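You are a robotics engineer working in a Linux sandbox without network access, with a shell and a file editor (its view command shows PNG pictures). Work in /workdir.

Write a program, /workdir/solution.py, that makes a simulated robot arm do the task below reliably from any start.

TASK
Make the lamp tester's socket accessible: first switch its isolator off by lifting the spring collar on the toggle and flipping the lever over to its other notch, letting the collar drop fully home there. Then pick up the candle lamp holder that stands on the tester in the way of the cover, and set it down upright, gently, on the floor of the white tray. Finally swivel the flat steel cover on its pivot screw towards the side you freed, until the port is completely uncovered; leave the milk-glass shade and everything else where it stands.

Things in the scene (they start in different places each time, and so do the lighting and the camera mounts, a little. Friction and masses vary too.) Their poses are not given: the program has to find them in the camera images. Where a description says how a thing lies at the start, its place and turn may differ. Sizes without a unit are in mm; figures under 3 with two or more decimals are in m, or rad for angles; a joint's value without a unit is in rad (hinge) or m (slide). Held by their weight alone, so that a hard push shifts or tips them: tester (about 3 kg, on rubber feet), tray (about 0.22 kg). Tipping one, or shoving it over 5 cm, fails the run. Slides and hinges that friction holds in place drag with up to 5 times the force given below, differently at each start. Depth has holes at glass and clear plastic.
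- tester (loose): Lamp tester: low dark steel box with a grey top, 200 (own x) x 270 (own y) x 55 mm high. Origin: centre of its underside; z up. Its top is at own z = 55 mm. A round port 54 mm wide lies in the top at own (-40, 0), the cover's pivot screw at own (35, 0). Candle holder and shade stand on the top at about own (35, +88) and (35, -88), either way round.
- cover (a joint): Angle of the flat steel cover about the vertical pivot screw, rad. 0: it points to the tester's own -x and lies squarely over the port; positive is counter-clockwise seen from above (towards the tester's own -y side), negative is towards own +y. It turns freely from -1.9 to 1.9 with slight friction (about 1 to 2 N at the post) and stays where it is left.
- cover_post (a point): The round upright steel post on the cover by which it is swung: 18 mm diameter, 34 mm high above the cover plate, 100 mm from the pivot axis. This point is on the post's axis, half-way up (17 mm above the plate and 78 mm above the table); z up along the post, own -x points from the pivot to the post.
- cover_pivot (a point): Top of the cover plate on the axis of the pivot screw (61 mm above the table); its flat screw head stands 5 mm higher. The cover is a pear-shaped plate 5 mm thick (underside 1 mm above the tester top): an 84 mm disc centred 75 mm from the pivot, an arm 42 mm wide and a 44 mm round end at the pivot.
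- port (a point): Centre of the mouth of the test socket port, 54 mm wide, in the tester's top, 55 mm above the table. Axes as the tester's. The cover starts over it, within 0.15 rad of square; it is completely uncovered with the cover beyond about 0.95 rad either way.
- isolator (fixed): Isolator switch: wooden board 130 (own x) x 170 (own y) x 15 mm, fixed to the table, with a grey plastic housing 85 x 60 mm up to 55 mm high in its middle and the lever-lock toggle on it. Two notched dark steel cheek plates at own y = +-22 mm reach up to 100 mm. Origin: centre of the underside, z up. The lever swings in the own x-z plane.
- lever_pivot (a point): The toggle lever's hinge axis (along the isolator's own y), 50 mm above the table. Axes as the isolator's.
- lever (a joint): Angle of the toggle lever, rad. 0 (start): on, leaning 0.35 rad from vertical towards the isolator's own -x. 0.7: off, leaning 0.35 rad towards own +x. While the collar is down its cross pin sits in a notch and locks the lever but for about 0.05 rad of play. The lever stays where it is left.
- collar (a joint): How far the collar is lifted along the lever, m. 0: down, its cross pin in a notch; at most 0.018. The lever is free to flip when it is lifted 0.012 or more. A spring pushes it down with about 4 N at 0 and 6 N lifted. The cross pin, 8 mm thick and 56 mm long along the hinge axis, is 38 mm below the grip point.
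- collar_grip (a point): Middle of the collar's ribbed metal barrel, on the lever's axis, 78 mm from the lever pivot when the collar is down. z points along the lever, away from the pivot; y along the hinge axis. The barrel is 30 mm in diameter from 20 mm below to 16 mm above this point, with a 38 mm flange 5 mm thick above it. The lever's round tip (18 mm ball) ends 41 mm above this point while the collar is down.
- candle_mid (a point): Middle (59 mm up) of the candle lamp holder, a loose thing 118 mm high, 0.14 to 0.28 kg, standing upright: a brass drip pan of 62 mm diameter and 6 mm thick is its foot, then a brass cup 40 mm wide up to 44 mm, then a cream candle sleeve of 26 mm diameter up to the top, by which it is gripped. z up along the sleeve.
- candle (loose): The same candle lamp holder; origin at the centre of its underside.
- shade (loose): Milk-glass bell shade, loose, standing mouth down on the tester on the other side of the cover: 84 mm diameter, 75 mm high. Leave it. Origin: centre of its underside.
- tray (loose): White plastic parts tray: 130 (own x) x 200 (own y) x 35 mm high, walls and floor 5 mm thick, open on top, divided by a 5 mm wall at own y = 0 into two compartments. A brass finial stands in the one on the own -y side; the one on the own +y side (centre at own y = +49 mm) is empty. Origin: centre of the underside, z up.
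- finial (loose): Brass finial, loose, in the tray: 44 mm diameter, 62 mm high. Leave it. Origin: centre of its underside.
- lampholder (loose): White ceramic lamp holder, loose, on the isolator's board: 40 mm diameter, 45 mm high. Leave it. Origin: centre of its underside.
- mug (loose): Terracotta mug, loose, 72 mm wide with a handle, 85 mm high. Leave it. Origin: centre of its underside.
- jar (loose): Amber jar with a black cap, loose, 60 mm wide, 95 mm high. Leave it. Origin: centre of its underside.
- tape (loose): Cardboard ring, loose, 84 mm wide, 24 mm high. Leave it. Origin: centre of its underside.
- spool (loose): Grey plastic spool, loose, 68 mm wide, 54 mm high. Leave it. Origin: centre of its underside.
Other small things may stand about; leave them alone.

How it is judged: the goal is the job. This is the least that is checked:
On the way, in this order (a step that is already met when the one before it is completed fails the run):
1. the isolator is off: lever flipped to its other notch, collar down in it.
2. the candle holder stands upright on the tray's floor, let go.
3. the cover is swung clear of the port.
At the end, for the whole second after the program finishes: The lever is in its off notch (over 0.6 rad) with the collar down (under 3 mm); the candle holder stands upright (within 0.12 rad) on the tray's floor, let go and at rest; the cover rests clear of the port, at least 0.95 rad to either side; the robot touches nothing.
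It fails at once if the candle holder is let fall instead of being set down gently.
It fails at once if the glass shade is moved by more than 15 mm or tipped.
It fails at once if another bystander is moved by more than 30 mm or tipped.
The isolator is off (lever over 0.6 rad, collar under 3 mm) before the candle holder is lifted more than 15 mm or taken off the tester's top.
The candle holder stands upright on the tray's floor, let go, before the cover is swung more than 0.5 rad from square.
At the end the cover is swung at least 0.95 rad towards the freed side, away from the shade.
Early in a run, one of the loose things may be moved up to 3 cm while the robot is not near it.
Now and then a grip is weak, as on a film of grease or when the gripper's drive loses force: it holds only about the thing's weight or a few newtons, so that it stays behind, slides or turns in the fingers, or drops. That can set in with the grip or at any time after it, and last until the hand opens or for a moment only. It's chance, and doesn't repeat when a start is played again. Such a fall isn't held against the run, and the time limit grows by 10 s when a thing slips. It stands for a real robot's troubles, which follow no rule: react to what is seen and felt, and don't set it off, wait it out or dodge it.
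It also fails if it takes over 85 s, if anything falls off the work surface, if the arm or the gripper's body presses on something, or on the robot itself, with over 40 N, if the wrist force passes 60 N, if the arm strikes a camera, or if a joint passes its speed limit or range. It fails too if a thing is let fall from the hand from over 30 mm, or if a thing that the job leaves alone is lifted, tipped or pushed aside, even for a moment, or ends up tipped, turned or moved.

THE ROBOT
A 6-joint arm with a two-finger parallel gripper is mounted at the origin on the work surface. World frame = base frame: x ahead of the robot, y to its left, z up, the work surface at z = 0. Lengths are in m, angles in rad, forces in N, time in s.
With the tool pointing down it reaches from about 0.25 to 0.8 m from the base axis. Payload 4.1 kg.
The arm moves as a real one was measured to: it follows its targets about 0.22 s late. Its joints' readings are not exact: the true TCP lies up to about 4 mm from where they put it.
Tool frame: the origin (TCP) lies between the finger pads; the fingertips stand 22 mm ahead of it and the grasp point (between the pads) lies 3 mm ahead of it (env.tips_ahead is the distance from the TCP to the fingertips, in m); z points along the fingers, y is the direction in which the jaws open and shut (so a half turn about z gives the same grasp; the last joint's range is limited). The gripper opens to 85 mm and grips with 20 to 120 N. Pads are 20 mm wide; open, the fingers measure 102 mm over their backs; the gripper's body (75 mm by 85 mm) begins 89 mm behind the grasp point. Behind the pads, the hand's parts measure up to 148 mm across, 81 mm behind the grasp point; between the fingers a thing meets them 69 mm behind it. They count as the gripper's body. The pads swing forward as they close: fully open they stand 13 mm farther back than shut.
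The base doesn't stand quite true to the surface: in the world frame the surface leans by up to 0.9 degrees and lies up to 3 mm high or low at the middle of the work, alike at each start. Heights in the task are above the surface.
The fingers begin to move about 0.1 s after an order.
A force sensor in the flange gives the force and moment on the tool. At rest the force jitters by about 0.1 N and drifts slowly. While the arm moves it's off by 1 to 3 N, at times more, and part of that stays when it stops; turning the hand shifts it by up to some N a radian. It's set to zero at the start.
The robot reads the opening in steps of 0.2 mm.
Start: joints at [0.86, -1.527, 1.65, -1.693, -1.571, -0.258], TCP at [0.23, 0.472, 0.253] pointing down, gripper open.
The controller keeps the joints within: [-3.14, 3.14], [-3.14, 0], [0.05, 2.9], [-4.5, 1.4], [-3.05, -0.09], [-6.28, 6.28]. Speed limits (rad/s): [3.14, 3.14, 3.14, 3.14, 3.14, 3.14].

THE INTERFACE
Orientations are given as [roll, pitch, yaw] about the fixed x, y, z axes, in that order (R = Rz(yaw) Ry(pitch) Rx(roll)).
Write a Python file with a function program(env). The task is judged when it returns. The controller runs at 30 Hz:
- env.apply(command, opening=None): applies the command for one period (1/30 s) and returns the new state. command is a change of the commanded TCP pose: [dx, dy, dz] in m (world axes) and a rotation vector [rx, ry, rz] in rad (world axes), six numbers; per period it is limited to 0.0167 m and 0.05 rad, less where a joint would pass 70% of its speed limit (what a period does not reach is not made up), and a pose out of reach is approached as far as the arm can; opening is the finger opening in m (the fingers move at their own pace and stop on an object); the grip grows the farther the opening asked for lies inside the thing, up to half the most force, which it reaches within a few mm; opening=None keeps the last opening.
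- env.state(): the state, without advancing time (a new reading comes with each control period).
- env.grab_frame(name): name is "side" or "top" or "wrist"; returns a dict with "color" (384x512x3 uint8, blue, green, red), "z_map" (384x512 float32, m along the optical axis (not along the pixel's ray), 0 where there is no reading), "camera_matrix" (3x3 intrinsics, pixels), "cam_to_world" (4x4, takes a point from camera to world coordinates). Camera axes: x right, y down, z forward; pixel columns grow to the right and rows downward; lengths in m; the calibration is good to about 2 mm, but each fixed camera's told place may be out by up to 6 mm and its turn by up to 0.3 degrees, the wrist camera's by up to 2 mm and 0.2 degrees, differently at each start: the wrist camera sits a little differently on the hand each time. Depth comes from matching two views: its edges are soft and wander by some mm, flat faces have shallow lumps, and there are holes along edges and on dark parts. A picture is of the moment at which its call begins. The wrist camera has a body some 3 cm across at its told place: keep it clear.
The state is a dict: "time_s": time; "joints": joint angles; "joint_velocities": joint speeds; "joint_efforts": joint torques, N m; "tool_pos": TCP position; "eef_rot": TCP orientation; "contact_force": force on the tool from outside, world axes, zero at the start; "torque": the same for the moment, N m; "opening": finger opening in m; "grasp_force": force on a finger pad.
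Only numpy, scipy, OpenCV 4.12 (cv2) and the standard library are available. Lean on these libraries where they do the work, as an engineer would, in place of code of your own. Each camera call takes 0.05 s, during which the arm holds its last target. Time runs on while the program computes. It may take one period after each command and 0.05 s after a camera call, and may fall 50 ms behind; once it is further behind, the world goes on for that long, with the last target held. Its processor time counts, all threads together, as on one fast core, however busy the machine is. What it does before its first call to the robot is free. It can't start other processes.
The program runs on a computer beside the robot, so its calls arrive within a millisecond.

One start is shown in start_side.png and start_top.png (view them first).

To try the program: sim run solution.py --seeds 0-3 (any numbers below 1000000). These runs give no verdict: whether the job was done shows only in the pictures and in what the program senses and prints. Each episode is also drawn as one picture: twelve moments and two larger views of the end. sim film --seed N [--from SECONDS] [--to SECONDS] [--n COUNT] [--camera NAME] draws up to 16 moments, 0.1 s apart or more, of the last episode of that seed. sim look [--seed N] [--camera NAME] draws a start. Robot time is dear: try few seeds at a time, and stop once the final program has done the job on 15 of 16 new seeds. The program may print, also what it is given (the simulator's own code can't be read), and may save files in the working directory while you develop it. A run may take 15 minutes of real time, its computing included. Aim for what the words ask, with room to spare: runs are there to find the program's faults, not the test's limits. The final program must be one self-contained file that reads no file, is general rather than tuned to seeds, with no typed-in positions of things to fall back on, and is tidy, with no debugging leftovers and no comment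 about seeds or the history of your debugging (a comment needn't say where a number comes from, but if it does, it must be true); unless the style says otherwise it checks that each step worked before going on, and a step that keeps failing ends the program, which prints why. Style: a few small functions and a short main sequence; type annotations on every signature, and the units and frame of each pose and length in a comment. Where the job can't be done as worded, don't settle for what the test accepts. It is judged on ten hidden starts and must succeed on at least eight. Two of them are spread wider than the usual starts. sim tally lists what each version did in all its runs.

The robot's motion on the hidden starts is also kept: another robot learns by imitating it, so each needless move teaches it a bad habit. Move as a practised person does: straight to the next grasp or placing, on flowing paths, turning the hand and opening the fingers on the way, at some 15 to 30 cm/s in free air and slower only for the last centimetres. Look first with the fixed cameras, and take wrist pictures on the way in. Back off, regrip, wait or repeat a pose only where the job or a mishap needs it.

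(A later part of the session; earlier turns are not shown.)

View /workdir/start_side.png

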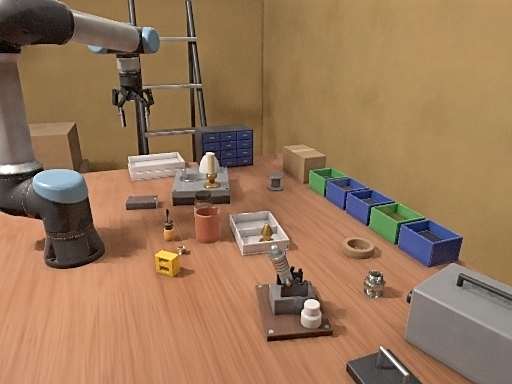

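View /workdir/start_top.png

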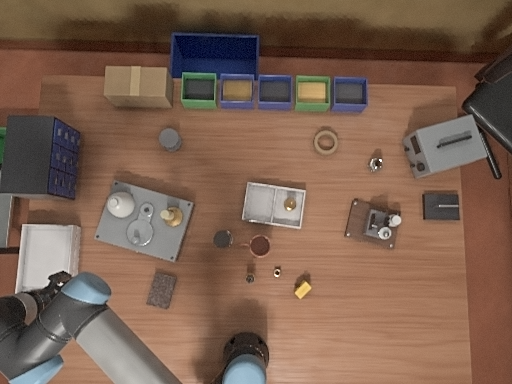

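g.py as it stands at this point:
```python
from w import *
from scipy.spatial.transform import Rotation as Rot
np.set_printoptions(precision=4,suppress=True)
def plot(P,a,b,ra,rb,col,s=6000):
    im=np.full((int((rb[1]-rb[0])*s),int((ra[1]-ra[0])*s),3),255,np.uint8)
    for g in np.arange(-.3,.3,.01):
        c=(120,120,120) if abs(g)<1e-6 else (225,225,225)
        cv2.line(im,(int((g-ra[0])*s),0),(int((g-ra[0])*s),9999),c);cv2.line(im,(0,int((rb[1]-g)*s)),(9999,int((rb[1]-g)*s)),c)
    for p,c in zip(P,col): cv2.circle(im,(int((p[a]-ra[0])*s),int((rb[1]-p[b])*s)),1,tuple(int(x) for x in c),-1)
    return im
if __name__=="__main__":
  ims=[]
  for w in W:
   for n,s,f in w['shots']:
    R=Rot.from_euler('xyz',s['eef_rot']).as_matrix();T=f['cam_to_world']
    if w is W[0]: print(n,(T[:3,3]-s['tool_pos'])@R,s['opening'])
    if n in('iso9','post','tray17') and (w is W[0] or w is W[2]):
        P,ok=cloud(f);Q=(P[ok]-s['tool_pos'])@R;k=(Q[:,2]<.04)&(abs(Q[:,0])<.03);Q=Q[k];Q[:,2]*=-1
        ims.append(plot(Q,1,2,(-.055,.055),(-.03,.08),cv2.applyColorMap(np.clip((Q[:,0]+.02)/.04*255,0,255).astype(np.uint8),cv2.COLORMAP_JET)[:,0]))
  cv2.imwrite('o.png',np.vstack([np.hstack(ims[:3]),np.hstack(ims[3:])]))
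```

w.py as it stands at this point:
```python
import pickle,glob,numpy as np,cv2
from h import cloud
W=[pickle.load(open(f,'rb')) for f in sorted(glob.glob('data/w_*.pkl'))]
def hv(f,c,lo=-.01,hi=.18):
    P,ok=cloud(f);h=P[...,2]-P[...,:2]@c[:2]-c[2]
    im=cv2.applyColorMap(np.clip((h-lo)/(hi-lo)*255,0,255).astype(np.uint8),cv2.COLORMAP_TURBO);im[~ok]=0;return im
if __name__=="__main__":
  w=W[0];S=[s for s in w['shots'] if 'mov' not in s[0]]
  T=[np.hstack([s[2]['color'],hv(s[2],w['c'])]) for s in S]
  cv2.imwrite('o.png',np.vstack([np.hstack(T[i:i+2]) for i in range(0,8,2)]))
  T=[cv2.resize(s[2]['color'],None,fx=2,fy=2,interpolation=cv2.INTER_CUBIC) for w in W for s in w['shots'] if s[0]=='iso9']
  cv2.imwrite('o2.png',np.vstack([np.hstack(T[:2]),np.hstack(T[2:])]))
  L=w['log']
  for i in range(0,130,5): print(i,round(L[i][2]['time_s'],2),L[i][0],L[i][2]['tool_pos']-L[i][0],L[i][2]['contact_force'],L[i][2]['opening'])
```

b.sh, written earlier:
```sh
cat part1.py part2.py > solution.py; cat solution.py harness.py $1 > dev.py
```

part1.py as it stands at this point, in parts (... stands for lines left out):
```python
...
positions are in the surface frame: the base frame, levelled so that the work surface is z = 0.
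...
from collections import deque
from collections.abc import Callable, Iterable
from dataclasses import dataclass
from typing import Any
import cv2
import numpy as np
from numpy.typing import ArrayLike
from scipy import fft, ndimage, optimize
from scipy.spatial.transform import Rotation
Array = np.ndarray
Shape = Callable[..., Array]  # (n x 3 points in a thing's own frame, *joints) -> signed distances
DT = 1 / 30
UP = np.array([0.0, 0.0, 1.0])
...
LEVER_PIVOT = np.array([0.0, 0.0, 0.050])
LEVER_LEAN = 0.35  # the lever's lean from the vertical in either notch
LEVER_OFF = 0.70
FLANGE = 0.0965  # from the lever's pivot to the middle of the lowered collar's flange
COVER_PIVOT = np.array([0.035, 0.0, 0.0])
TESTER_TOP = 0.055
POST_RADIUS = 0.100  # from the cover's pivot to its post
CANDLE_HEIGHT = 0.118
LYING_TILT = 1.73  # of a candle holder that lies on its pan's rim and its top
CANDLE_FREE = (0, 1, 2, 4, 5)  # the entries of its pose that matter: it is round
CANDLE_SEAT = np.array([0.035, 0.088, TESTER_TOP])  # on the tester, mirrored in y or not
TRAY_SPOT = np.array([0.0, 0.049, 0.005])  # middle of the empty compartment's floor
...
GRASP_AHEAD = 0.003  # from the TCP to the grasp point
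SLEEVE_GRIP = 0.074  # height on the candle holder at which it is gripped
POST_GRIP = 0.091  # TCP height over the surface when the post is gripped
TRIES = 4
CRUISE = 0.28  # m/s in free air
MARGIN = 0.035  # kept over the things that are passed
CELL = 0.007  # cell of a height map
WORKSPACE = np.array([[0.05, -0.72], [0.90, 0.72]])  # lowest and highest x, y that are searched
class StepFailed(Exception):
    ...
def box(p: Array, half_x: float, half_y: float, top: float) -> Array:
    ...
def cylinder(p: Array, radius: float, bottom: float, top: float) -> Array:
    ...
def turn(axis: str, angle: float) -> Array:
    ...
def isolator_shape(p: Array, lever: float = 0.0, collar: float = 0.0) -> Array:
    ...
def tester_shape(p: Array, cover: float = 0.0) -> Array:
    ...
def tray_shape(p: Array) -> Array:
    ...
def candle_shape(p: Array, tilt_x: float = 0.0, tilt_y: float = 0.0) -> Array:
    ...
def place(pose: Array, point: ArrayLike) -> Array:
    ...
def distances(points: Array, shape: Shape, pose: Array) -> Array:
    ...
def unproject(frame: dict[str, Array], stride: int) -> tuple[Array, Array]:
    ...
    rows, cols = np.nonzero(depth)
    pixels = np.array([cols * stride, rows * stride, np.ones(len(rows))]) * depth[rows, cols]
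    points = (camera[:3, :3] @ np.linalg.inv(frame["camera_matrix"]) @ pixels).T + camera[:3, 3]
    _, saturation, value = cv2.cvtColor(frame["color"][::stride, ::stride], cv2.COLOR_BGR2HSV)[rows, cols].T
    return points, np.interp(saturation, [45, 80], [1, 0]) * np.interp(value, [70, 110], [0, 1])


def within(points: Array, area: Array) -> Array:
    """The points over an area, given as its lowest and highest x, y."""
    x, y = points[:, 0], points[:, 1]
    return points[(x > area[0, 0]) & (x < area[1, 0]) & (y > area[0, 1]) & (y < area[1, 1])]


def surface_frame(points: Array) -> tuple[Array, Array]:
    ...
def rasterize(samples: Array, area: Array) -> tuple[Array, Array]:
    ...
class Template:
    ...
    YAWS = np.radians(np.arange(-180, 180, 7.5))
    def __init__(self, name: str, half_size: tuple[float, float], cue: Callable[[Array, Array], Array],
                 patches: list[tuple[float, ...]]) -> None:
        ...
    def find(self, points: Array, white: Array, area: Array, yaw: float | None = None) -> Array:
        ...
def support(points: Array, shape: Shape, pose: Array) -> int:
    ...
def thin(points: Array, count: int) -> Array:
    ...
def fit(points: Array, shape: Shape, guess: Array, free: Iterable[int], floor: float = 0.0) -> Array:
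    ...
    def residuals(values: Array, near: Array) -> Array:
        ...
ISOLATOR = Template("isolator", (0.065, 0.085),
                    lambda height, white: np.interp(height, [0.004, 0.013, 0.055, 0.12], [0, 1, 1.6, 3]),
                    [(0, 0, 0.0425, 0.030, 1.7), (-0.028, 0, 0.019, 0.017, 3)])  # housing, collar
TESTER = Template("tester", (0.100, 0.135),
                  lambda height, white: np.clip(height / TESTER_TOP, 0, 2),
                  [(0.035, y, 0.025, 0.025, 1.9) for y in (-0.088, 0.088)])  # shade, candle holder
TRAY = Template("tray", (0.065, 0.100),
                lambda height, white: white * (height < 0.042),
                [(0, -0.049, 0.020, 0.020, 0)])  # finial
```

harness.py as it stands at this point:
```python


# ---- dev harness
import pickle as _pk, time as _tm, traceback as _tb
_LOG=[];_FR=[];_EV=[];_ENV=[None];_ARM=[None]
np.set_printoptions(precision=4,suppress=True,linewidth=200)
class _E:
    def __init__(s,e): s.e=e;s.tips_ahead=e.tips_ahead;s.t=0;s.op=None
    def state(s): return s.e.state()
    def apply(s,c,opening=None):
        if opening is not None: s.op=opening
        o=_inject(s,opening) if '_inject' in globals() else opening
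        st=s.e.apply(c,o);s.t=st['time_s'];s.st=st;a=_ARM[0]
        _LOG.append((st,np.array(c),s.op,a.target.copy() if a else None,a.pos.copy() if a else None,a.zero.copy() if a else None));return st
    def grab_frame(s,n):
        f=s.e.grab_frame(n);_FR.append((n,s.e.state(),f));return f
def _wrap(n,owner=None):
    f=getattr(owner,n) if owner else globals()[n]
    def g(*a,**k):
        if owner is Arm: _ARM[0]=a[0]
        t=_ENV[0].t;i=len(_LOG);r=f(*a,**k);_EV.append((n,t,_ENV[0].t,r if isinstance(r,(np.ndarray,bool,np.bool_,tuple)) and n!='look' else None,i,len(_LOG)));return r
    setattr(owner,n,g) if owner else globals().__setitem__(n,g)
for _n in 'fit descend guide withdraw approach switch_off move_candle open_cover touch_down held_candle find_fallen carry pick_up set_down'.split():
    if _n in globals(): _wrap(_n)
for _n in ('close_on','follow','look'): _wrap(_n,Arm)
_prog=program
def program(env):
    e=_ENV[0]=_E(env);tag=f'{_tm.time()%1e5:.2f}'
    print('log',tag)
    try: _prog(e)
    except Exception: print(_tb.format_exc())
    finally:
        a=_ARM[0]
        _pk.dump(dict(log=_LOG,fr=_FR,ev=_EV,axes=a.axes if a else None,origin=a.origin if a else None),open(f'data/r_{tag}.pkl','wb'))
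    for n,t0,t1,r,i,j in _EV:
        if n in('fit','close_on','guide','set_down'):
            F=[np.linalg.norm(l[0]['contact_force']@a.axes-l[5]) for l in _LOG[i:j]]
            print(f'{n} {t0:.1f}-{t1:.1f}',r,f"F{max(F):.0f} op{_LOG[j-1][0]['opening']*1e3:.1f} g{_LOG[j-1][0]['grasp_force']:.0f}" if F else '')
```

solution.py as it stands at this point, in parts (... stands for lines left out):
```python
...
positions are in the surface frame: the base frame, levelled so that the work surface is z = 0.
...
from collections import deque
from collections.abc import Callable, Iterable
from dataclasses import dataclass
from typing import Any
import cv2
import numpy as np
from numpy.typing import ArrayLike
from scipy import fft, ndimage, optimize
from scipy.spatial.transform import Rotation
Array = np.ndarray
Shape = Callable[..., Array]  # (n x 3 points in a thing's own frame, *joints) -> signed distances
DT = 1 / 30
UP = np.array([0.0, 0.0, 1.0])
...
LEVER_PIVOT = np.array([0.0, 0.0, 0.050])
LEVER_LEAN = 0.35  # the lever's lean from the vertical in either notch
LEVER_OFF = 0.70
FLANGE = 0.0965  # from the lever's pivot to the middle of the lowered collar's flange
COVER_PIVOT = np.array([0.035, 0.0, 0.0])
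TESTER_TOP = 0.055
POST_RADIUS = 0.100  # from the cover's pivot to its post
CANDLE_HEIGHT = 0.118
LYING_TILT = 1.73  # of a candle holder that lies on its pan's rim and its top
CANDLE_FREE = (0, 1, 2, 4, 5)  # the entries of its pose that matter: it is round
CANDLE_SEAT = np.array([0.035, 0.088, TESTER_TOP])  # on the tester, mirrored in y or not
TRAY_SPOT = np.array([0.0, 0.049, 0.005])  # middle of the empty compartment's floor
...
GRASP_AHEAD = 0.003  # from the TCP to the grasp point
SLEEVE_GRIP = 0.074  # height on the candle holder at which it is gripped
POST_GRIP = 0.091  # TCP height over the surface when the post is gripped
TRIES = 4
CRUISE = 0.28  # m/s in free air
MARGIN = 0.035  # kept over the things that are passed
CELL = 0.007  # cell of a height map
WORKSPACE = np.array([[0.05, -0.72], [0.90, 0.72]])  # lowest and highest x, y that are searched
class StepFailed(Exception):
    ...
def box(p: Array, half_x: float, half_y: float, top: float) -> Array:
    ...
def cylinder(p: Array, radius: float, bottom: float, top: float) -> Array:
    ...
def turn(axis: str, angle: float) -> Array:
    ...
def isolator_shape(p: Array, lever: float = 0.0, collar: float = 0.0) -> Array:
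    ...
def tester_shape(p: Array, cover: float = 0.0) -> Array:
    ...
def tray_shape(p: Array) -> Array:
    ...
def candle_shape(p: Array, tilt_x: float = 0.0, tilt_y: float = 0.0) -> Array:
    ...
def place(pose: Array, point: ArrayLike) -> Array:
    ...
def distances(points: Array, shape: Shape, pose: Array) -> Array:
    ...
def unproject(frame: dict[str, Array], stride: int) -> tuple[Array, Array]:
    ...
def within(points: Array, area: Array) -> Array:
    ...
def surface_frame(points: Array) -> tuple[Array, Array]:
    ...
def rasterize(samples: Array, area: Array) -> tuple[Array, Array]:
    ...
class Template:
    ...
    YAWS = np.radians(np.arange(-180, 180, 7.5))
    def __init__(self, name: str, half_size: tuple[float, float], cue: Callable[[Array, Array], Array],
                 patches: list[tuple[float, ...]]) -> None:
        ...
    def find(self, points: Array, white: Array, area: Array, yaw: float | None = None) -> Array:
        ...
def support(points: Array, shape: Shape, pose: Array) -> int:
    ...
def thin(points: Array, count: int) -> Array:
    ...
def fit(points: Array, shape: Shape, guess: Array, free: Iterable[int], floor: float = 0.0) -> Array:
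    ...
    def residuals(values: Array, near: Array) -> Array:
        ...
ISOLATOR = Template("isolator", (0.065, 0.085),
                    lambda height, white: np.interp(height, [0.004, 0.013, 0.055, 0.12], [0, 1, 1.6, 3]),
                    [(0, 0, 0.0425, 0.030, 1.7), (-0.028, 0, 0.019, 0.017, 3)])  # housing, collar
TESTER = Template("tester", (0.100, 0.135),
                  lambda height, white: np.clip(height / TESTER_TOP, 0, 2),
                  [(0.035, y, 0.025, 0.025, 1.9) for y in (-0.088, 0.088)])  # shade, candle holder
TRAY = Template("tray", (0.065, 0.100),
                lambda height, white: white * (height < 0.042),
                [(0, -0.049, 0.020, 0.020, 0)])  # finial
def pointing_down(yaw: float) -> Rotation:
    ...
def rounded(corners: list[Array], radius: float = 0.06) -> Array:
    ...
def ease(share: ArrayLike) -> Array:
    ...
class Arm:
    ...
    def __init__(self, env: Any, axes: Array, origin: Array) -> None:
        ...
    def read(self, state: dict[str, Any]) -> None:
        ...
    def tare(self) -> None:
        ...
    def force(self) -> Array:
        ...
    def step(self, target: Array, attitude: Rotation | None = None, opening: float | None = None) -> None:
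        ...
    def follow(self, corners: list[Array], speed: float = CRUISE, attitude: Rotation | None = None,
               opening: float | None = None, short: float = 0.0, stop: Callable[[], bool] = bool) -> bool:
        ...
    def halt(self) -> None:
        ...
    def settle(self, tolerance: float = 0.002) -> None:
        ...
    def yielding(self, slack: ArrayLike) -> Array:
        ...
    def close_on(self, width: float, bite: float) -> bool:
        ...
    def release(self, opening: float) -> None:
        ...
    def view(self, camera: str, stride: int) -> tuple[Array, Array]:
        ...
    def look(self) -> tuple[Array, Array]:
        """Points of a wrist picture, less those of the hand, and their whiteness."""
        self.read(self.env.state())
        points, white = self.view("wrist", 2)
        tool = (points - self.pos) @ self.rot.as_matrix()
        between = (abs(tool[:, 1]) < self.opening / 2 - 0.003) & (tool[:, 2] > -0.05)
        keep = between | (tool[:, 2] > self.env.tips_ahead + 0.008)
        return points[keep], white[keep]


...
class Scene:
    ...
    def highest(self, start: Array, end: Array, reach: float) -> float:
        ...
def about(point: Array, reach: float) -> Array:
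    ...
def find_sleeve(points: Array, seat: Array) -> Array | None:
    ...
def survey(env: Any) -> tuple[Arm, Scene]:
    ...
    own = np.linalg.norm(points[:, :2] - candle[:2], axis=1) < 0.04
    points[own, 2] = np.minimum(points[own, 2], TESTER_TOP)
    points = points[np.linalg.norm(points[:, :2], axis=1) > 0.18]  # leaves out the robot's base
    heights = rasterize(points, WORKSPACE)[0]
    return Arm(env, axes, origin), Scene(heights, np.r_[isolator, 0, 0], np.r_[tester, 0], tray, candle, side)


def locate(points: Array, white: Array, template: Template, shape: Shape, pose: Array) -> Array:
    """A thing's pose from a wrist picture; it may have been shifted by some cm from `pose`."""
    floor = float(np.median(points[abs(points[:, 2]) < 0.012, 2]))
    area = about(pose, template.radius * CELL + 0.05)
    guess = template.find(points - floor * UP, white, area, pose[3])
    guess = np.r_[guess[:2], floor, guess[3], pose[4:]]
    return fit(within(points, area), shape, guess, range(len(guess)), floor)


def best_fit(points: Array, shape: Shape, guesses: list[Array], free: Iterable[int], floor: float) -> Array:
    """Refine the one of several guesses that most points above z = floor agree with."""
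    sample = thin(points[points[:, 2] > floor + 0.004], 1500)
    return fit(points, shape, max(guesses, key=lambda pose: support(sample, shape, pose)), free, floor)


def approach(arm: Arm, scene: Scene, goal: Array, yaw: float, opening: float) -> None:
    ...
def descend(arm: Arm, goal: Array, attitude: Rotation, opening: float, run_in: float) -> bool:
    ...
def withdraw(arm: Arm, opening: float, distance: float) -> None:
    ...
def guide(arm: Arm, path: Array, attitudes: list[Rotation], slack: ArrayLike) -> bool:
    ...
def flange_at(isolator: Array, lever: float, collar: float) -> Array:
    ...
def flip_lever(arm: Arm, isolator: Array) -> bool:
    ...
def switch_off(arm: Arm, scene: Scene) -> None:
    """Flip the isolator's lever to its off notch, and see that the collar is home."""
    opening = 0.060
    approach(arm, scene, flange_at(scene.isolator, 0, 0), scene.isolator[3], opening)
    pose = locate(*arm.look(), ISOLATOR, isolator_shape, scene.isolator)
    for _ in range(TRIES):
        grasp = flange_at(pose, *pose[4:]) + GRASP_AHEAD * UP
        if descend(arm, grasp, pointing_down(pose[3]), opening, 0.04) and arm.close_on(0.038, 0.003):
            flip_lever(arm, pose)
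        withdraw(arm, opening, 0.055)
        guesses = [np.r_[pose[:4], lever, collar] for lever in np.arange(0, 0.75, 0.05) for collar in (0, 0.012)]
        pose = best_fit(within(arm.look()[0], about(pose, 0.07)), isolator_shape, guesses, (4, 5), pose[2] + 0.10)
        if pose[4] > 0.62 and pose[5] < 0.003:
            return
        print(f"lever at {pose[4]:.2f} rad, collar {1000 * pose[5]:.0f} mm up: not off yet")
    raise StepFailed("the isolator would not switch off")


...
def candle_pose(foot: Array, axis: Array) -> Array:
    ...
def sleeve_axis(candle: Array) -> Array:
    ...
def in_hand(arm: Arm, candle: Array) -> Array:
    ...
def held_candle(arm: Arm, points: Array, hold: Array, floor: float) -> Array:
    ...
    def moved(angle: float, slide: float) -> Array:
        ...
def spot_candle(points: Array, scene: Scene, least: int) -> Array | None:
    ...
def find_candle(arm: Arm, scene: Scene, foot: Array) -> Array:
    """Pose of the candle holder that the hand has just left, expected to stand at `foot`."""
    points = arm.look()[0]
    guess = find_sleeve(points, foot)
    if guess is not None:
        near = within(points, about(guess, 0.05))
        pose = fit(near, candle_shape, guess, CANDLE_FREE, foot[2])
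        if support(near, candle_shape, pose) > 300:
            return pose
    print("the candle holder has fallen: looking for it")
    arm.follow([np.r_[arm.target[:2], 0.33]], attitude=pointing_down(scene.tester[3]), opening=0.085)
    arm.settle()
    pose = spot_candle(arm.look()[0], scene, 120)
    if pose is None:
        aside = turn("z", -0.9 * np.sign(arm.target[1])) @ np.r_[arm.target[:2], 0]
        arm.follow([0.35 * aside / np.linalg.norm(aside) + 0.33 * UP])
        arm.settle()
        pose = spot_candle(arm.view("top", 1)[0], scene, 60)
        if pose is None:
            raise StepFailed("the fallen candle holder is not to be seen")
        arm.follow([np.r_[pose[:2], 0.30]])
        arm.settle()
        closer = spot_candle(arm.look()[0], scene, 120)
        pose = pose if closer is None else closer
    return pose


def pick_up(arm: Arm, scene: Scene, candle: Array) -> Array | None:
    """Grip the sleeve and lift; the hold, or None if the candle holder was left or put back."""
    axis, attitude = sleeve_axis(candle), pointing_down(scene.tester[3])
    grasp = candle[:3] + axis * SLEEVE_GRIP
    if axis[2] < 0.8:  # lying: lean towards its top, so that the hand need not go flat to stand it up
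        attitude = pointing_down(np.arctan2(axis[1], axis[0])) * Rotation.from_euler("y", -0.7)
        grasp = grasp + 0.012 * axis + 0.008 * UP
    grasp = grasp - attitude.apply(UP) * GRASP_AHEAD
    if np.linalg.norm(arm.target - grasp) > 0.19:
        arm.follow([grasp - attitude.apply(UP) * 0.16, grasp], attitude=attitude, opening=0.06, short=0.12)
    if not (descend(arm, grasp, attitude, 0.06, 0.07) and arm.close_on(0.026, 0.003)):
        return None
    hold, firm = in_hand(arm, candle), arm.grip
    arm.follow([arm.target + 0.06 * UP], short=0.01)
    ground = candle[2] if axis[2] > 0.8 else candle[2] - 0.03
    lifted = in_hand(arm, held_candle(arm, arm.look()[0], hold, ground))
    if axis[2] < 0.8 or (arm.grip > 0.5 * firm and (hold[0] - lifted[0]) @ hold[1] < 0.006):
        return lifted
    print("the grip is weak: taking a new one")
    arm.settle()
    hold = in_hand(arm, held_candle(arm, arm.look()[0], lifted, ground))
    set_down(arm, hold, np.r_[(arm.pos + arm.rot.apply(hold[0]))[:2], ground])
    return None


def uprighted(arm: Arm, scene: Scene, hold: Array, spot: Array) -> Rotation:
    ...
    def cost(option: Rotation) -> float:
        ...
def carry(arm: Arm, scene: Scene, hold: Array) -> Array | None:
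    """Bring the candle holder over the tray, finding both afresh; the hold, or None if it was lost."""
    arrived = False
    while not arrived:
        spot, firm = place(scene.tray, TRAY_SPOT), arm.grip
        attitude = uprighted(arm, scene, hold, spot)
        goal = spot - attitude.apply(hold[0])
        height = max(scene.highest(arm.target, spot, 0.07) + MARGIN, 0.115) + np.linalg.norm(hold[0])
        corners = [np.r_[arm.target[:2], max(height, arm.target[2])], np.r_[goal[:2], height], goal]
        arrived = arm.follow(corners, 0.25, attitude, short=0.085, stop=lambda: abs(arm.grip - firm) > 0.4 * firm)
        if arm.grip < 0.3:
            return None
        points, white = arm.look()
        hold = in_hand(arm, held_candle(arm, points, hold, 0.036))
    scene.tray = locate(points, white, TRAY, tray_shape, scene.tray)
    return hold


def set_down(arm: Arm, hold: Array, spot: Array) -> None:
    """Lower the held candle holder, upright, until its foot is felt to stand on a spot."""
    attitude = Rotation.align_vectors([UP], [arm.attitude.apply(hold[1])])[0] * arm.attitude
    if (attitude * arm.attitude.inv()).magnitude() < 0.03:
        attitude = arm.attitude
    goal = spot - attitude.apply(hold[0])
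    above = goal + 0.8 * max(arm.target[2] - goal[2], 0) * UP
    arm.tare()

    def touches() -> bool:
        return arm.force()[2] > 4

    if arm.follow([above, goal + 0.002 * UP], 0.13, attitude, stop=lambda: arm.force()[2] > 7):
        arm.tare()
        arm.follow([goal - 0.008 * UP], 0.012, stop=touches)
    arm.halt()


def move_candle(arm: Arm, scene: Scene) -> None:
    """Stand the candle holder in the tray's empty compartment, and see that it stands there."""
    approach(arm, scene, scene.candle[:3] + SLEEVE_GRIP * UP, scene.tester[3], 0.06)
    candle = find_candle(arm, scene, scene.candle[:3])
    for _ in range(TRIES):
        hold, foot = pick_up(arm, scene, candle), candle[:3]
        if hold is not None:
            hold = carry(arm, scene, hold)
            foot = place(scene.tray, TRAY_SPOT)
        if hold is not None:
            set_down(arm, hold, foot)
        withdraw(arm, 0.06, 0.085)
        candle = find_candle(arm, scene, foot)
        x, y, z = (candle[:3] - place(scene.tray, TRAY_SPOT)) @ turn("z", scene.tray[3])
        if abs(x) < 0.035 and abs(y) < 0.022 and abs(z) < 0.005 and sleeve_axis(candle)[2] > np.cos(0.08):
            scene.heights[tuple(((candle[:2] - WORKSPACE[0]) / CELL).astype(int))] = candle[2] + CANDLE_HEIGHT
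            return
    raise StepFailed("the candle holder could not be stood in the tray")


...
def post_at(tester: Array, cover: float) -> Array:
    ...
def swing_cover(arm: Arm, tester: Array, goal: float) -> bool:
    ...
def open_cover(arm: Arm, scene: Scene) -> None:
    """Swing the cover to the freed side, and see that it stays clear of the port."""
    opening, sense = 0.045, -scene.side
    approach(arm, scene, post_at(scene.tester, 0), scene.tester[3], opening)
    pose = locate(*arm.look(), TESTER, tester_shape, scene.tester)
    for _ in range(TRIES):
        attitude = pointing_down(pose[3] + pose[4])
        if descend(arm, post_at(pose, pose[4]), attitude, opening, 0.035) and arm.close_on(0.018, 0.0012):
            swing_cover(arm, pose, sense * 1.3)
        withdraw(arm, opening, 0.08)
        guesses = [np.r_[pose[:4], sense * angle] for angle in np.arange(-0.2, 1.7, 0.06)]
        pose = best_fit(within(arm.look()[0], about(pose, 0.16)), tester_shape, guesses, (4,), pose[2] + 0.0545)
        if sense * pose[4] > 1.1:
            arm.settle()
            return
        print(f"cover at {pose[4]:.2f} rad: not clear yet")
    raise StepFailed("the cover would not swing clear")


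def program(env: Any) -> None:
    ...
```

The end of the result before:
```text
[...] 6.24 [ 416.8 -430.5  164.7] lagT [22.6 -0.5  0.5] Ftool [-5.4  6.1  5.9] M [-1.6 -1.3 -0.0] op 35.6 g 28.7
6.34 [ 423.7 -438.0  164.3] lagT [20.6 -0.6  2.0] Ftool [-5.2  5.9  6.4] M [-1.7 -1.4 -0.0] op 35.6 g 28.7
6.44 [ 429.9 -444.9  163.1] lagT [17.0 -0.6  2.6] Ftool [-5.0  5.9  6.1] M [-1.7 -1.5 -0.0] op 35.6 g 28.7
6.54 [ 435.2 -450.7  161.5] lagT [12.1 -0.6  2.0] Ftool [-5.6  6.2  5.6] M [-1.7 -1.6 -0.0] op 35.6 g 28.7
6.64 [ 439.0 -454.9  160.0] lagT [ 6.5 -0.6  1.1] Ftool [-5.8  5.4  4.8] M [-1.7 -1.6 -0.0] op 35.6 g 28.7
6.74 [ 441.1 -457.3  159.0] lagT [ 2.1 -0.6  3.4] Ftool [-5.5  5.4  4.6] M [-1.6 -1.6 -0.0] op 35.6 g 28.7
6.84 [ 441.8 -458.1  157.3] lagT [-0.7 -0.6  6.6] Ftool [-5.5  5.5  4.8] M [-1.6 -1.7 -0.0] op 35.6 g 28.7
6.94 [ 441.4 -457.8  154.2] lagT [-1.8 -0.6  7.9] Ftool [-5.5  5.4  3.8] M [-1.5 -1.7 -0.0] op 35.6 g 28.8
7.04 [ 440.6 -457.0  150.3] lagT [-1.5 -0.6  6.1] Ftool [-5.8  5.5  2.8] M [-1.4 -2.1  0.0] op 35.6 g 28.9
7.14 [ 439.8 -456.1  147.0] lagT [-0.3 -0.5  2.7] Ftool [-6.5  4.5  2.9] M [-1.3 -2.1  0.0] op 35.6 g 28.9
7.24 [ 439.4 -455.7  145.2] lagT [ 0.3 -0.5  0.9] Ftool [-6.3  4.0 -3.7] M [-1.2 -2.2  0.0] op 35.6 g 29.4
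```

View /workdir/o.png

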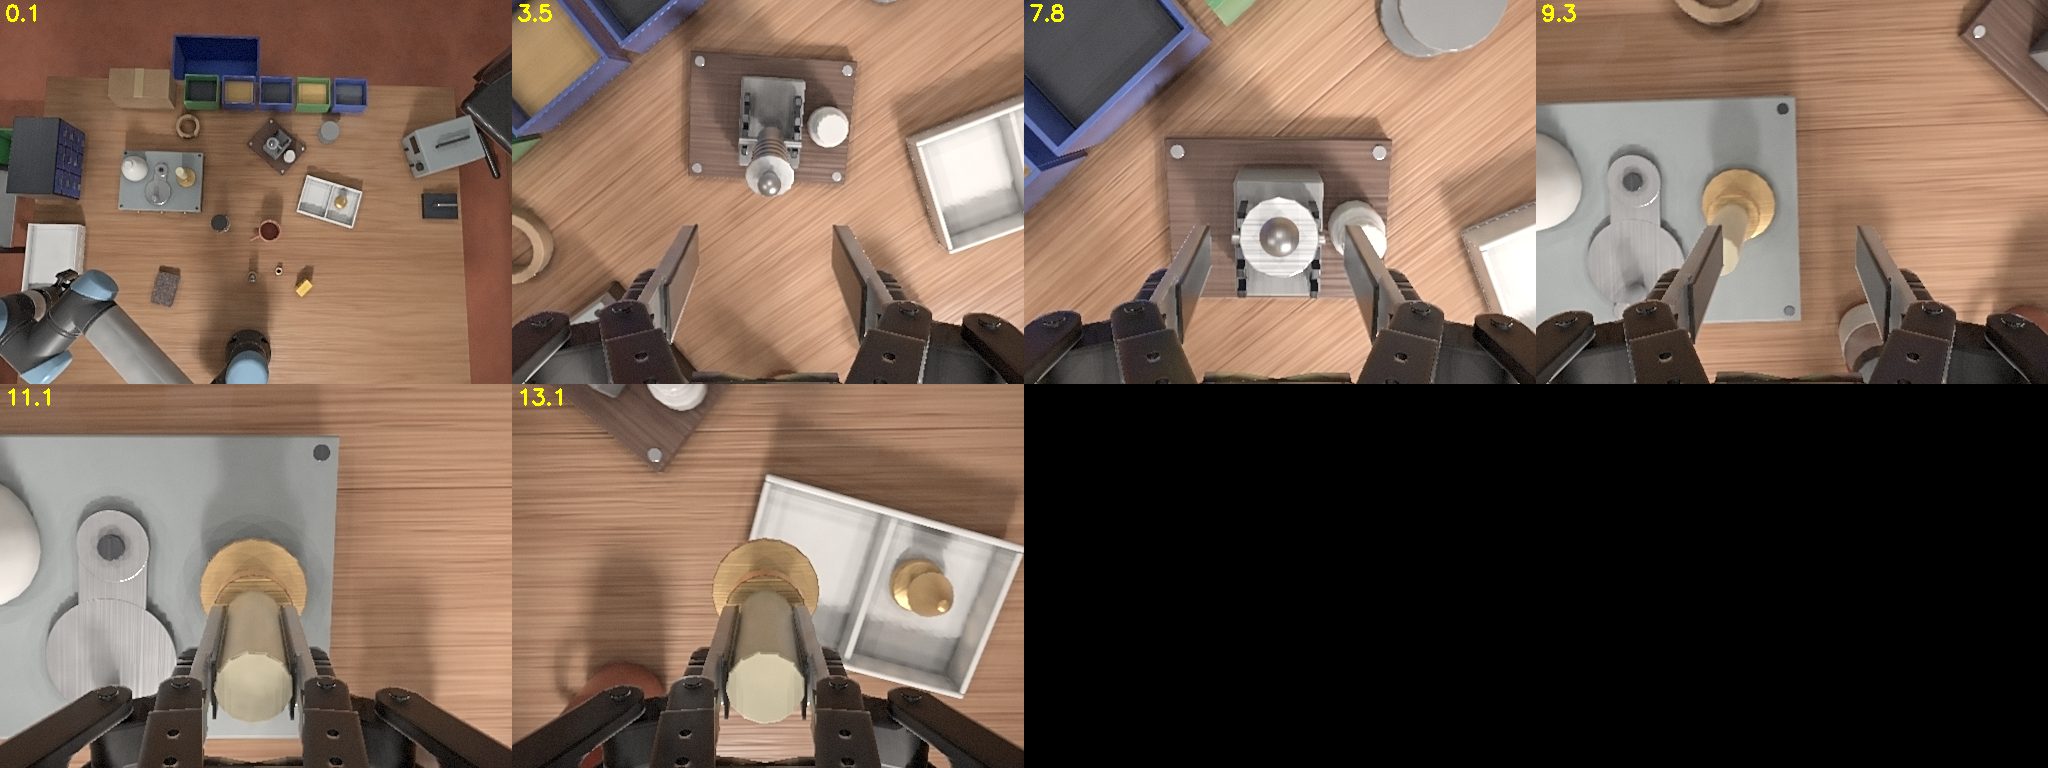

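```bash
cd /workdir; cat > t4.py <<'E'
import os;os.environ['OPENBLAS_NUM_THREADS']='1'
from solution import *
import pickle,sys
np.set_printoptions(precision=4,suppress=True)
class FE:
    tips_ahead=.022
    def __init__(s,x): s.x=x
    def state(s): return s.x[1]
    def grab_frame(s,n): return s.x[2]
def load(tag):
    d=pickle.load(open(f'data/r_{tag}.pkl','rb'));arm,scene=survey(FE(d['fr'][0]));return d,arm,scene
if __name__=="__main__":
  for tag,k in(('16768.89',5),('16769.12',5),('16769.48',5),('16769.99',8)):
    d,arm,sc=load(tag);arm.env=FE(d['fr'][k]);P,wh=arm.look()
    area=about(sc.tray,TRAY.radius*CELL+.05)
    lo=P[:,2]<.07
    print(sc.tray,TRAY.find(P,wh,area,sc.tray[3]),TRAY.find(P[lo],wh[lo],area,sc.tray[3]),locate(P[lo],wh[lo],TRAY,tray_shape,sc.tray))
    v,s=rasterize(np.c_[P[lo,:2],TRAY.cue(P[lo,2],wh[lo])],area)
    im=np.dstack([v*255]*3);im[~s]=(100,0,0);cv2.imwrite(f'o_{tag}.png',cv2.resize(im,None,fx=8,fy=8,interpolation=0))
  cv2.imwrite('o.png',np.hstack([cv2.imread(f'o_{t}.png') for t in('16768.89','16769.12','16769.48','16769.99')]))
E
python3 t4.py; rm o_*.png
```

View /workdir/o.png

```text
[ 0.5155 -0.2755  0.     -0.2618] [ 0.504  -0.294   0.     -0.2618] [ 0.504  -0.287   0.     -0.2618] [ 0.5075 -0.2833  0.0008 -0.265 ]
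[ 0.5015  0.4035  0.     -0.3927] [ 0.497   0.399   0.     -0.3927] [ 0.497   0.399   0.     -0.3927] [ 0.4977  0.4043 -0.0009 -0.3804]
[0.5225 0.2565 0.     0.    ] [0.525 0.252 0.    0.   ] [0.525 0.252 0.    0.   ] [ 0.5243  0.2473 -0.001   0.0439]
[0.5365 0.3895 0.     0.    ] [0.539 0.392 0.    0.   ] [0.539 0.392 0.    0.   ] [0.5366 0.392  0.0037 0.0302]
[ WARN:0@1.670] global loadsave.cpp:1063 imwrite_ Unsupported depth image for selected encoder is fallbacked to CV_8U.
```

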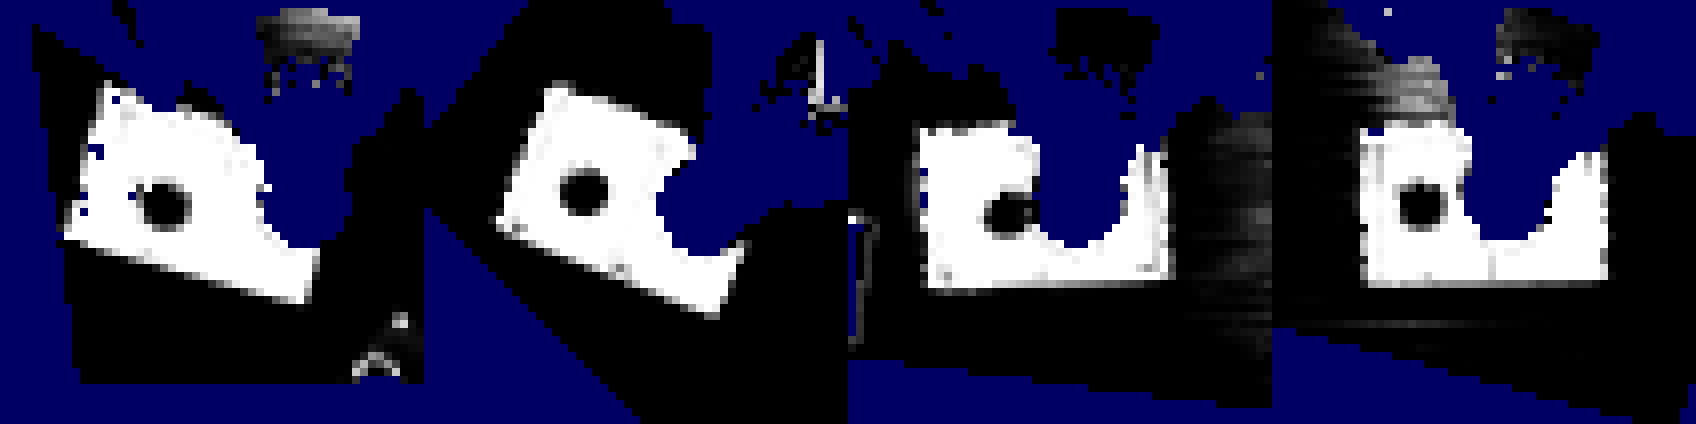

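```bash
cd /workdir; cat > t5.py <<'E'
from t4 import *
from g import plot
from w import W
ims=[]
d,arm,sc=load('16768.89');print(arm.axes,arm.origin)
for x in (d['fr'][5],('w',)+[s for s in W[3]['shots'] if s[0]=='tray26'][0][1:]):
    arm.env=FE(x);P,wh=arm.look();P=P[P[:,2]<.07]
    T=x[2]['cam_to_world'];R=Rotation.from_euler('xyz',x[1]['eef_rot']).as_matrix();print((T[:3,3]-x[1]['tool_pos'])@R)
    ims.append(plot(P-[.511,-.2705,0],0,1,(-.13,.13),(-.15,.15),cv2.applyColorMap(np.clip(P[:,2]/.05*255,0,255).astype(np.uint8),cv2.COLORMAP_JET)[:,0],3000))
cv2.imwrite('o.png',np.hstack(ims))
E
python3 t5.py
```

View /workdir/o.png

```text
[[ 0.9999 -0.      0.0101]
 [-0.      1.      0.0025]
 [-0.0101 -0.0025  0.9999]] [0.     0.     0.0056]
[ 0.0694 -0.0079 -0.1702]
[ 0.0684  0.0006 -0.1661]
```

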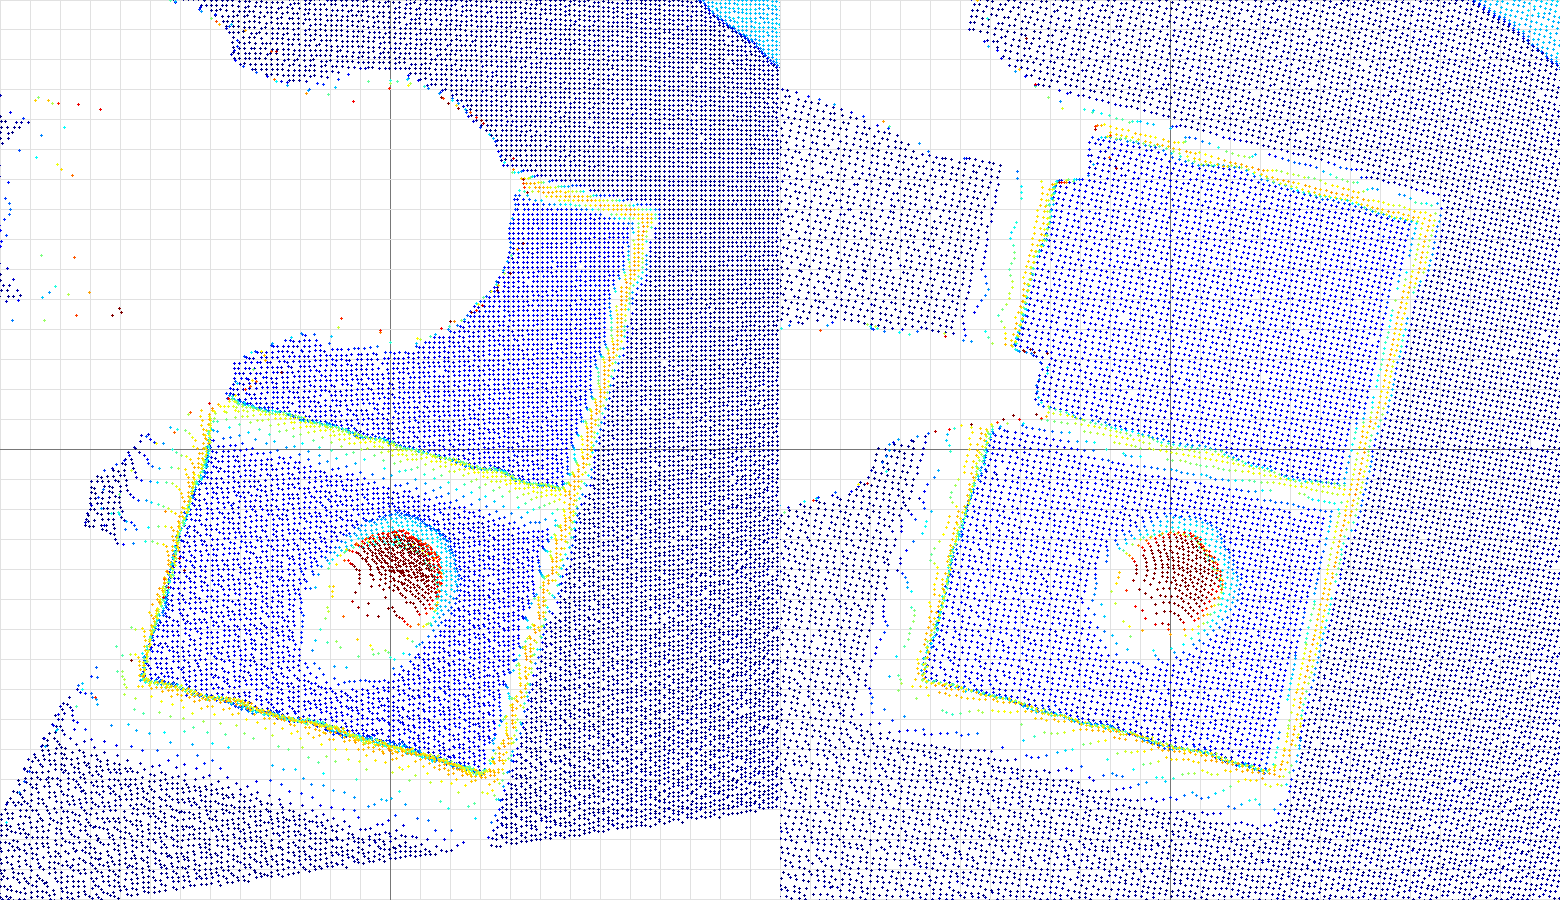

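```bash
cd /workdir; cat > ed.py <<'E'
class Ed:
    def __init__(s,f): s.f=f;s.s=open(f).read()
    def cut(s,a,b,new=''):
        i=s.s.index(a);j=s.s.index(b,i) if b else len(s.s);s.s=s.s[:i]+new+s.s[j:]
    def rep(s,a,b):
        assert s.s.count(a)==1,(s.s.count(a),a)
        s.s=s.s.replace(a,b)
    def save(s): open(s.f,'w').write(s.s)
E
python3 - <<'E'
from ed import Ed
e=Ed('part1.py')
e.rep('''def within(''','''def without_smear(frame: dict[str, Array]) -> dict[str, Array]:
    """The picture without the depths that soft edges leave hanging between a thing and what is behind it."""
    depth = frame["z_map"]
    span = cv2.morphologyEx(depth, cv2.MORPH_GRADIENT, cv2.getStructuringElement(cv2.MORPH_CROSS, (3, 3)))
    return {**frame, "z_map": depth * (span < 9 * depth / frame["camera_matrix"][0, 0])}


def within(''')
e.save()
e=Ed('part2.py')
e.cut('    def view','    def look','''    def cloud(self, frame: dict[str, Array], stride: int) -> tuple[Array, Array]:
        """Points of a picture and their whiteness."""
        points, white = unproject(frame, stride)
        return (points - self.origin) @ self.axes, white

''')
e.rep('self.view("wrist", 2)','self.cloud(without_smear(self.env.grab_frame("wrist")), 2)')
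e.rep('arm.view("top", 1)','arm.cloud(arm.env.grab_frame("top"), 1)')
e.cut('def locate','def best_fit','''def shifted(pose: Array, reach: float, step: float) -> list[Array]:
    """Copies of a pose on a square grid in x and y, the nearest first."""
    steps = np.arange(-reach, reach + step / 2, step)
    offsets = sorted(((x, y) for x in steps for y in steps), key=np.linalg.norm)
    return [np.r_[pose[:2] + offset, pose[2:]] for offset in offsets]


def locate(points: Array, white: Array, template: Template, shape: Shape, pose: Array) -> Array:
    """A thing's pose from a wrist picture; it may have been shifted by some cm from `pose`."""
    floor = float(np.median(points[abs(points[:, 2]) < 0.012, 2]))
    area = about(pose, template.radius * CELL + 0.05)
    guess = template.find(points - floor * UP, white, area, pose[3])
    guess = np.r_[guess[:2], floor, guess[3], pose[4:]]
    return best_fit(within(points, area), shape, shifted(guess, 0.012, 0.006), range(len(guess)), floor)


''')
e.rep('''    scene.tray = locate(points, white, TRAY''','''    low = points[:, 2] < 0.07
    scene.tray = locate(points[low], white[low], TRAY''')
e.cut('    guess = find_sleeve(points, foot)','    print("the candle holder has','''    near = within(points, about(foot, 0.075))
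    pose = best_fit(near, candle_shape, shifted(candle_pose(foot, UP), 0.04, 0.008), CANDLE_FREE, foot[2])
    if support(near[near[:, 2] > foot[2] + 0.036], candle_shape, pose) > 100:
        return pose
''')
e.rep("arm.close_on(0.038, 0.003)","arm.close_on(0.038, 0.0023)")
e.rep("arm.close_on(0.026, 0.003)","arm.close_on(0.026, 0.0011)")
e.rep("arm.close_on(0.018, 0.0012)","arm.close_on(0.018, 0.0008)")
e.rep('''    for _ in range(TRIES):
        attitude = pointing_down(pose[3] + pose[4])''','''    plate = points[abs((points - place(pose, COVER_PIVOT)) @ turn("z", pose[3] + pose[4])[:, 1]) < 0.05]
    pose = fit(plate, tester_shape, pose, (0, 1, 4), pose[2] + TESTER_TOP - 0.001)
    for _ in range(TRIES):
        attitude = pointing_down(pose[3] + pose[4])''')
e.rep("    pose = locate(*arm.look(), TESTER,","    points, white = arm.look()\n    pose = locate(points, white, TESTER,")
e.rep("goal + 0.002 * UP]","goal + 0.001 * UP]");e.rep("0.012, stop=touches","0.008, stop=touches")
e.save()
e=Ed('harness.py');e.rep("f=s.e.grab_frame(n);_FR.append((n,s.e.state(),f))","st=s.e.state();f=s.e.grab_frame(n);_FR.append((n,st,f))");e.save()
E
sh b.sh; cat > t6.py <<'E'
from t4 import *
from w import W
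import time
for tag,k in(('16768.89',5),('16769.12',5),('16769.48',5),('16769.99',8)):
    d,arm,sc=load(tag);arm.env=FE(d['fr'][k]);P,wh=arm.look();lo=P[:,2]<.07
    print(TRAY.find(P[lo],wh[lo],about(sc.tray,.183),sc.tray[3]),locate(P[lo],wh[lo],TRAY,tray_shape,sc.tray))
    arm.env=FE(d['fr'][3]);P=arm.look()[0];c=find_candle(arm,sc,sc.candle[:3]);print('  candle',c,support(P[P[:,2]>.091],candle_shape,c))
for w in W:
    arm,sc=survey(FE((0,w['shots'][0][1],w['top'])))
    for n,s,f in w['shots']:
        if 'mov' in n: continue
        arm.env=FE((0,s,f));t=time.process_time();P,wh=arm.look()
        T,sh,g=(ISOLATOR,isolator_shape,sc.isolator) if 'iso' in n else (TRAY,tray_shape,sc.tray) if 'tray' in n else (TESTER,tester_shape,sc.tester)
        p=locate(P,wh,T,sh,g);print(n.ljust(8),p,round(time.process_time()-t,2))
E
python3 t6.py
```

```text
[ 0.511  -0.273   0.     -0.2618] [ 0.5126 -0.2663  0.0007 -0.271 ]
  candle [0.5762 0.2207 0.0564 0.     0.0063 0.0089] 421
[ 0.497   0.406   0.     -0.3927] [ 0.498   0.4044 -0.001  -0.381 ]
  candle [ 0.366  -0.4442  0.0548  0.     -0.0064 -0.013 ] 562
[0.525 0.245 0.    0.   ] [ 0.5246  0.2474 -0.001   0.0428]
  candle [ 0.6601  0.0239  0.0561  0.     -0.0076 -0.0109] 557
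[0.539 0.392 0.    0.   ] [0.537  0.392  0.0036 0.0276]
  candle [ 0.6968 -0.0065  0.0575  0.      0.0054 -0.0189] 549
iso16    [ 0.5279 -0.0055 -0.0006  0.0042 -0.012   0.0001] 0.07
iso9     [ 0.5278 -0.0059 -0.0008  0.0023 -0.0184  0.    ] 0.08
tes30    [ 0.3985 -0.363  -0.0001 -0.747   0.0115] 0.06
tesL     [ 0.4006 -0.3621 -0.0009 -0.8025  0.0693] 0.06
tesR     [ 0.3985 -0.3614  0.0002 -0.7954  0.066 ] 0.06
post     [ 0.4007 -0.3617 -0.0004 -0.791   0.0659] 0.06
tray26   [ 0.4981  0.4051 -0.001  -0.3851] 0.04
tray17   [ 0.4981  0.4041 -0.0009 -0.3823] 0.05
iso16    [ 0.4184 -0.4309  0.0012 -0.814  -0.0156 -0.0001] 0.1
iso9     [ 0.4172 -0.4311  0.0009 -0.8199 -0.0167 -0.0003] 0.11
tes30    [ 0.635  -0.0735  0.0022 -0.3355 -0.0883] 0.1
tesL     [ 0.6356 -0.0738  0.0016 -0.3244 -0.084 ] 0.1
tesR     [ 0.6346 -0.0726  0.0024 -0.3252 -0.0617] 0.09
post     [ 0.6342 -0.0744  0.0019 -0.2657 -0.1459] 0.1
tray26   [0.5374 0.3931 0.0039 0.0262] 0.05
tray17   [0.537  0.3925 0.004  0.0296] 0.05
iso16    [ 0.4546 -0.4275  0.0032 -0.1184 -0.0214  0.0004] 0.1
iso9     [ 0.4542 -0.4275  0.003  -0.129  -0.0224  0.0003] 0.09
tes30    [ 0.6086 -0.0556  0.0011 -0.1233  0.0354] 0.09
tesL     [ 0.6089 -0.0562  0.0006 -0.1385  0.0475] 0.1
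tesR     [ 0.6069 -0.0561  0.0014 -0.1229  0.0451] 0.09
post     [ 0.6088 -0.0532  0.0008 -0.1767  0.0947] 0.09
tray26   [ 0.5254  0.2524 -0.0009  0.0269] 0.07
tray17   [ 0.5244  0.248  -0.0011  0.0452] 0.05
iso16    [ 0.7062 -0.087   0.0001 -0.7076 -0.008   0.0005] 0.08
iso9     [ 0.706  -0.0867  0.0002 -0.7024 -0.0077  0.0003] 0.08
tes30    [ 0.567   0.3079  0.0006 -0.0179 -0.0446] 0.07
tesL     [ 0.5675  0.3052  0.0005  0.     -0.0818] 0.07
tesR     [ 0.5657  0.306   0.0009 -0.011  -0.0718] 0.06
post     [ 0.5668  0.3074  0.0009 -0.0231 -0.068 ] 0.07
tray26   [ 0.5123 -0.2665  0.0008 -0.2727] 0.05
tray17   [ 0.5107 -0.271   0.0009 -0.2666] 0.05
```

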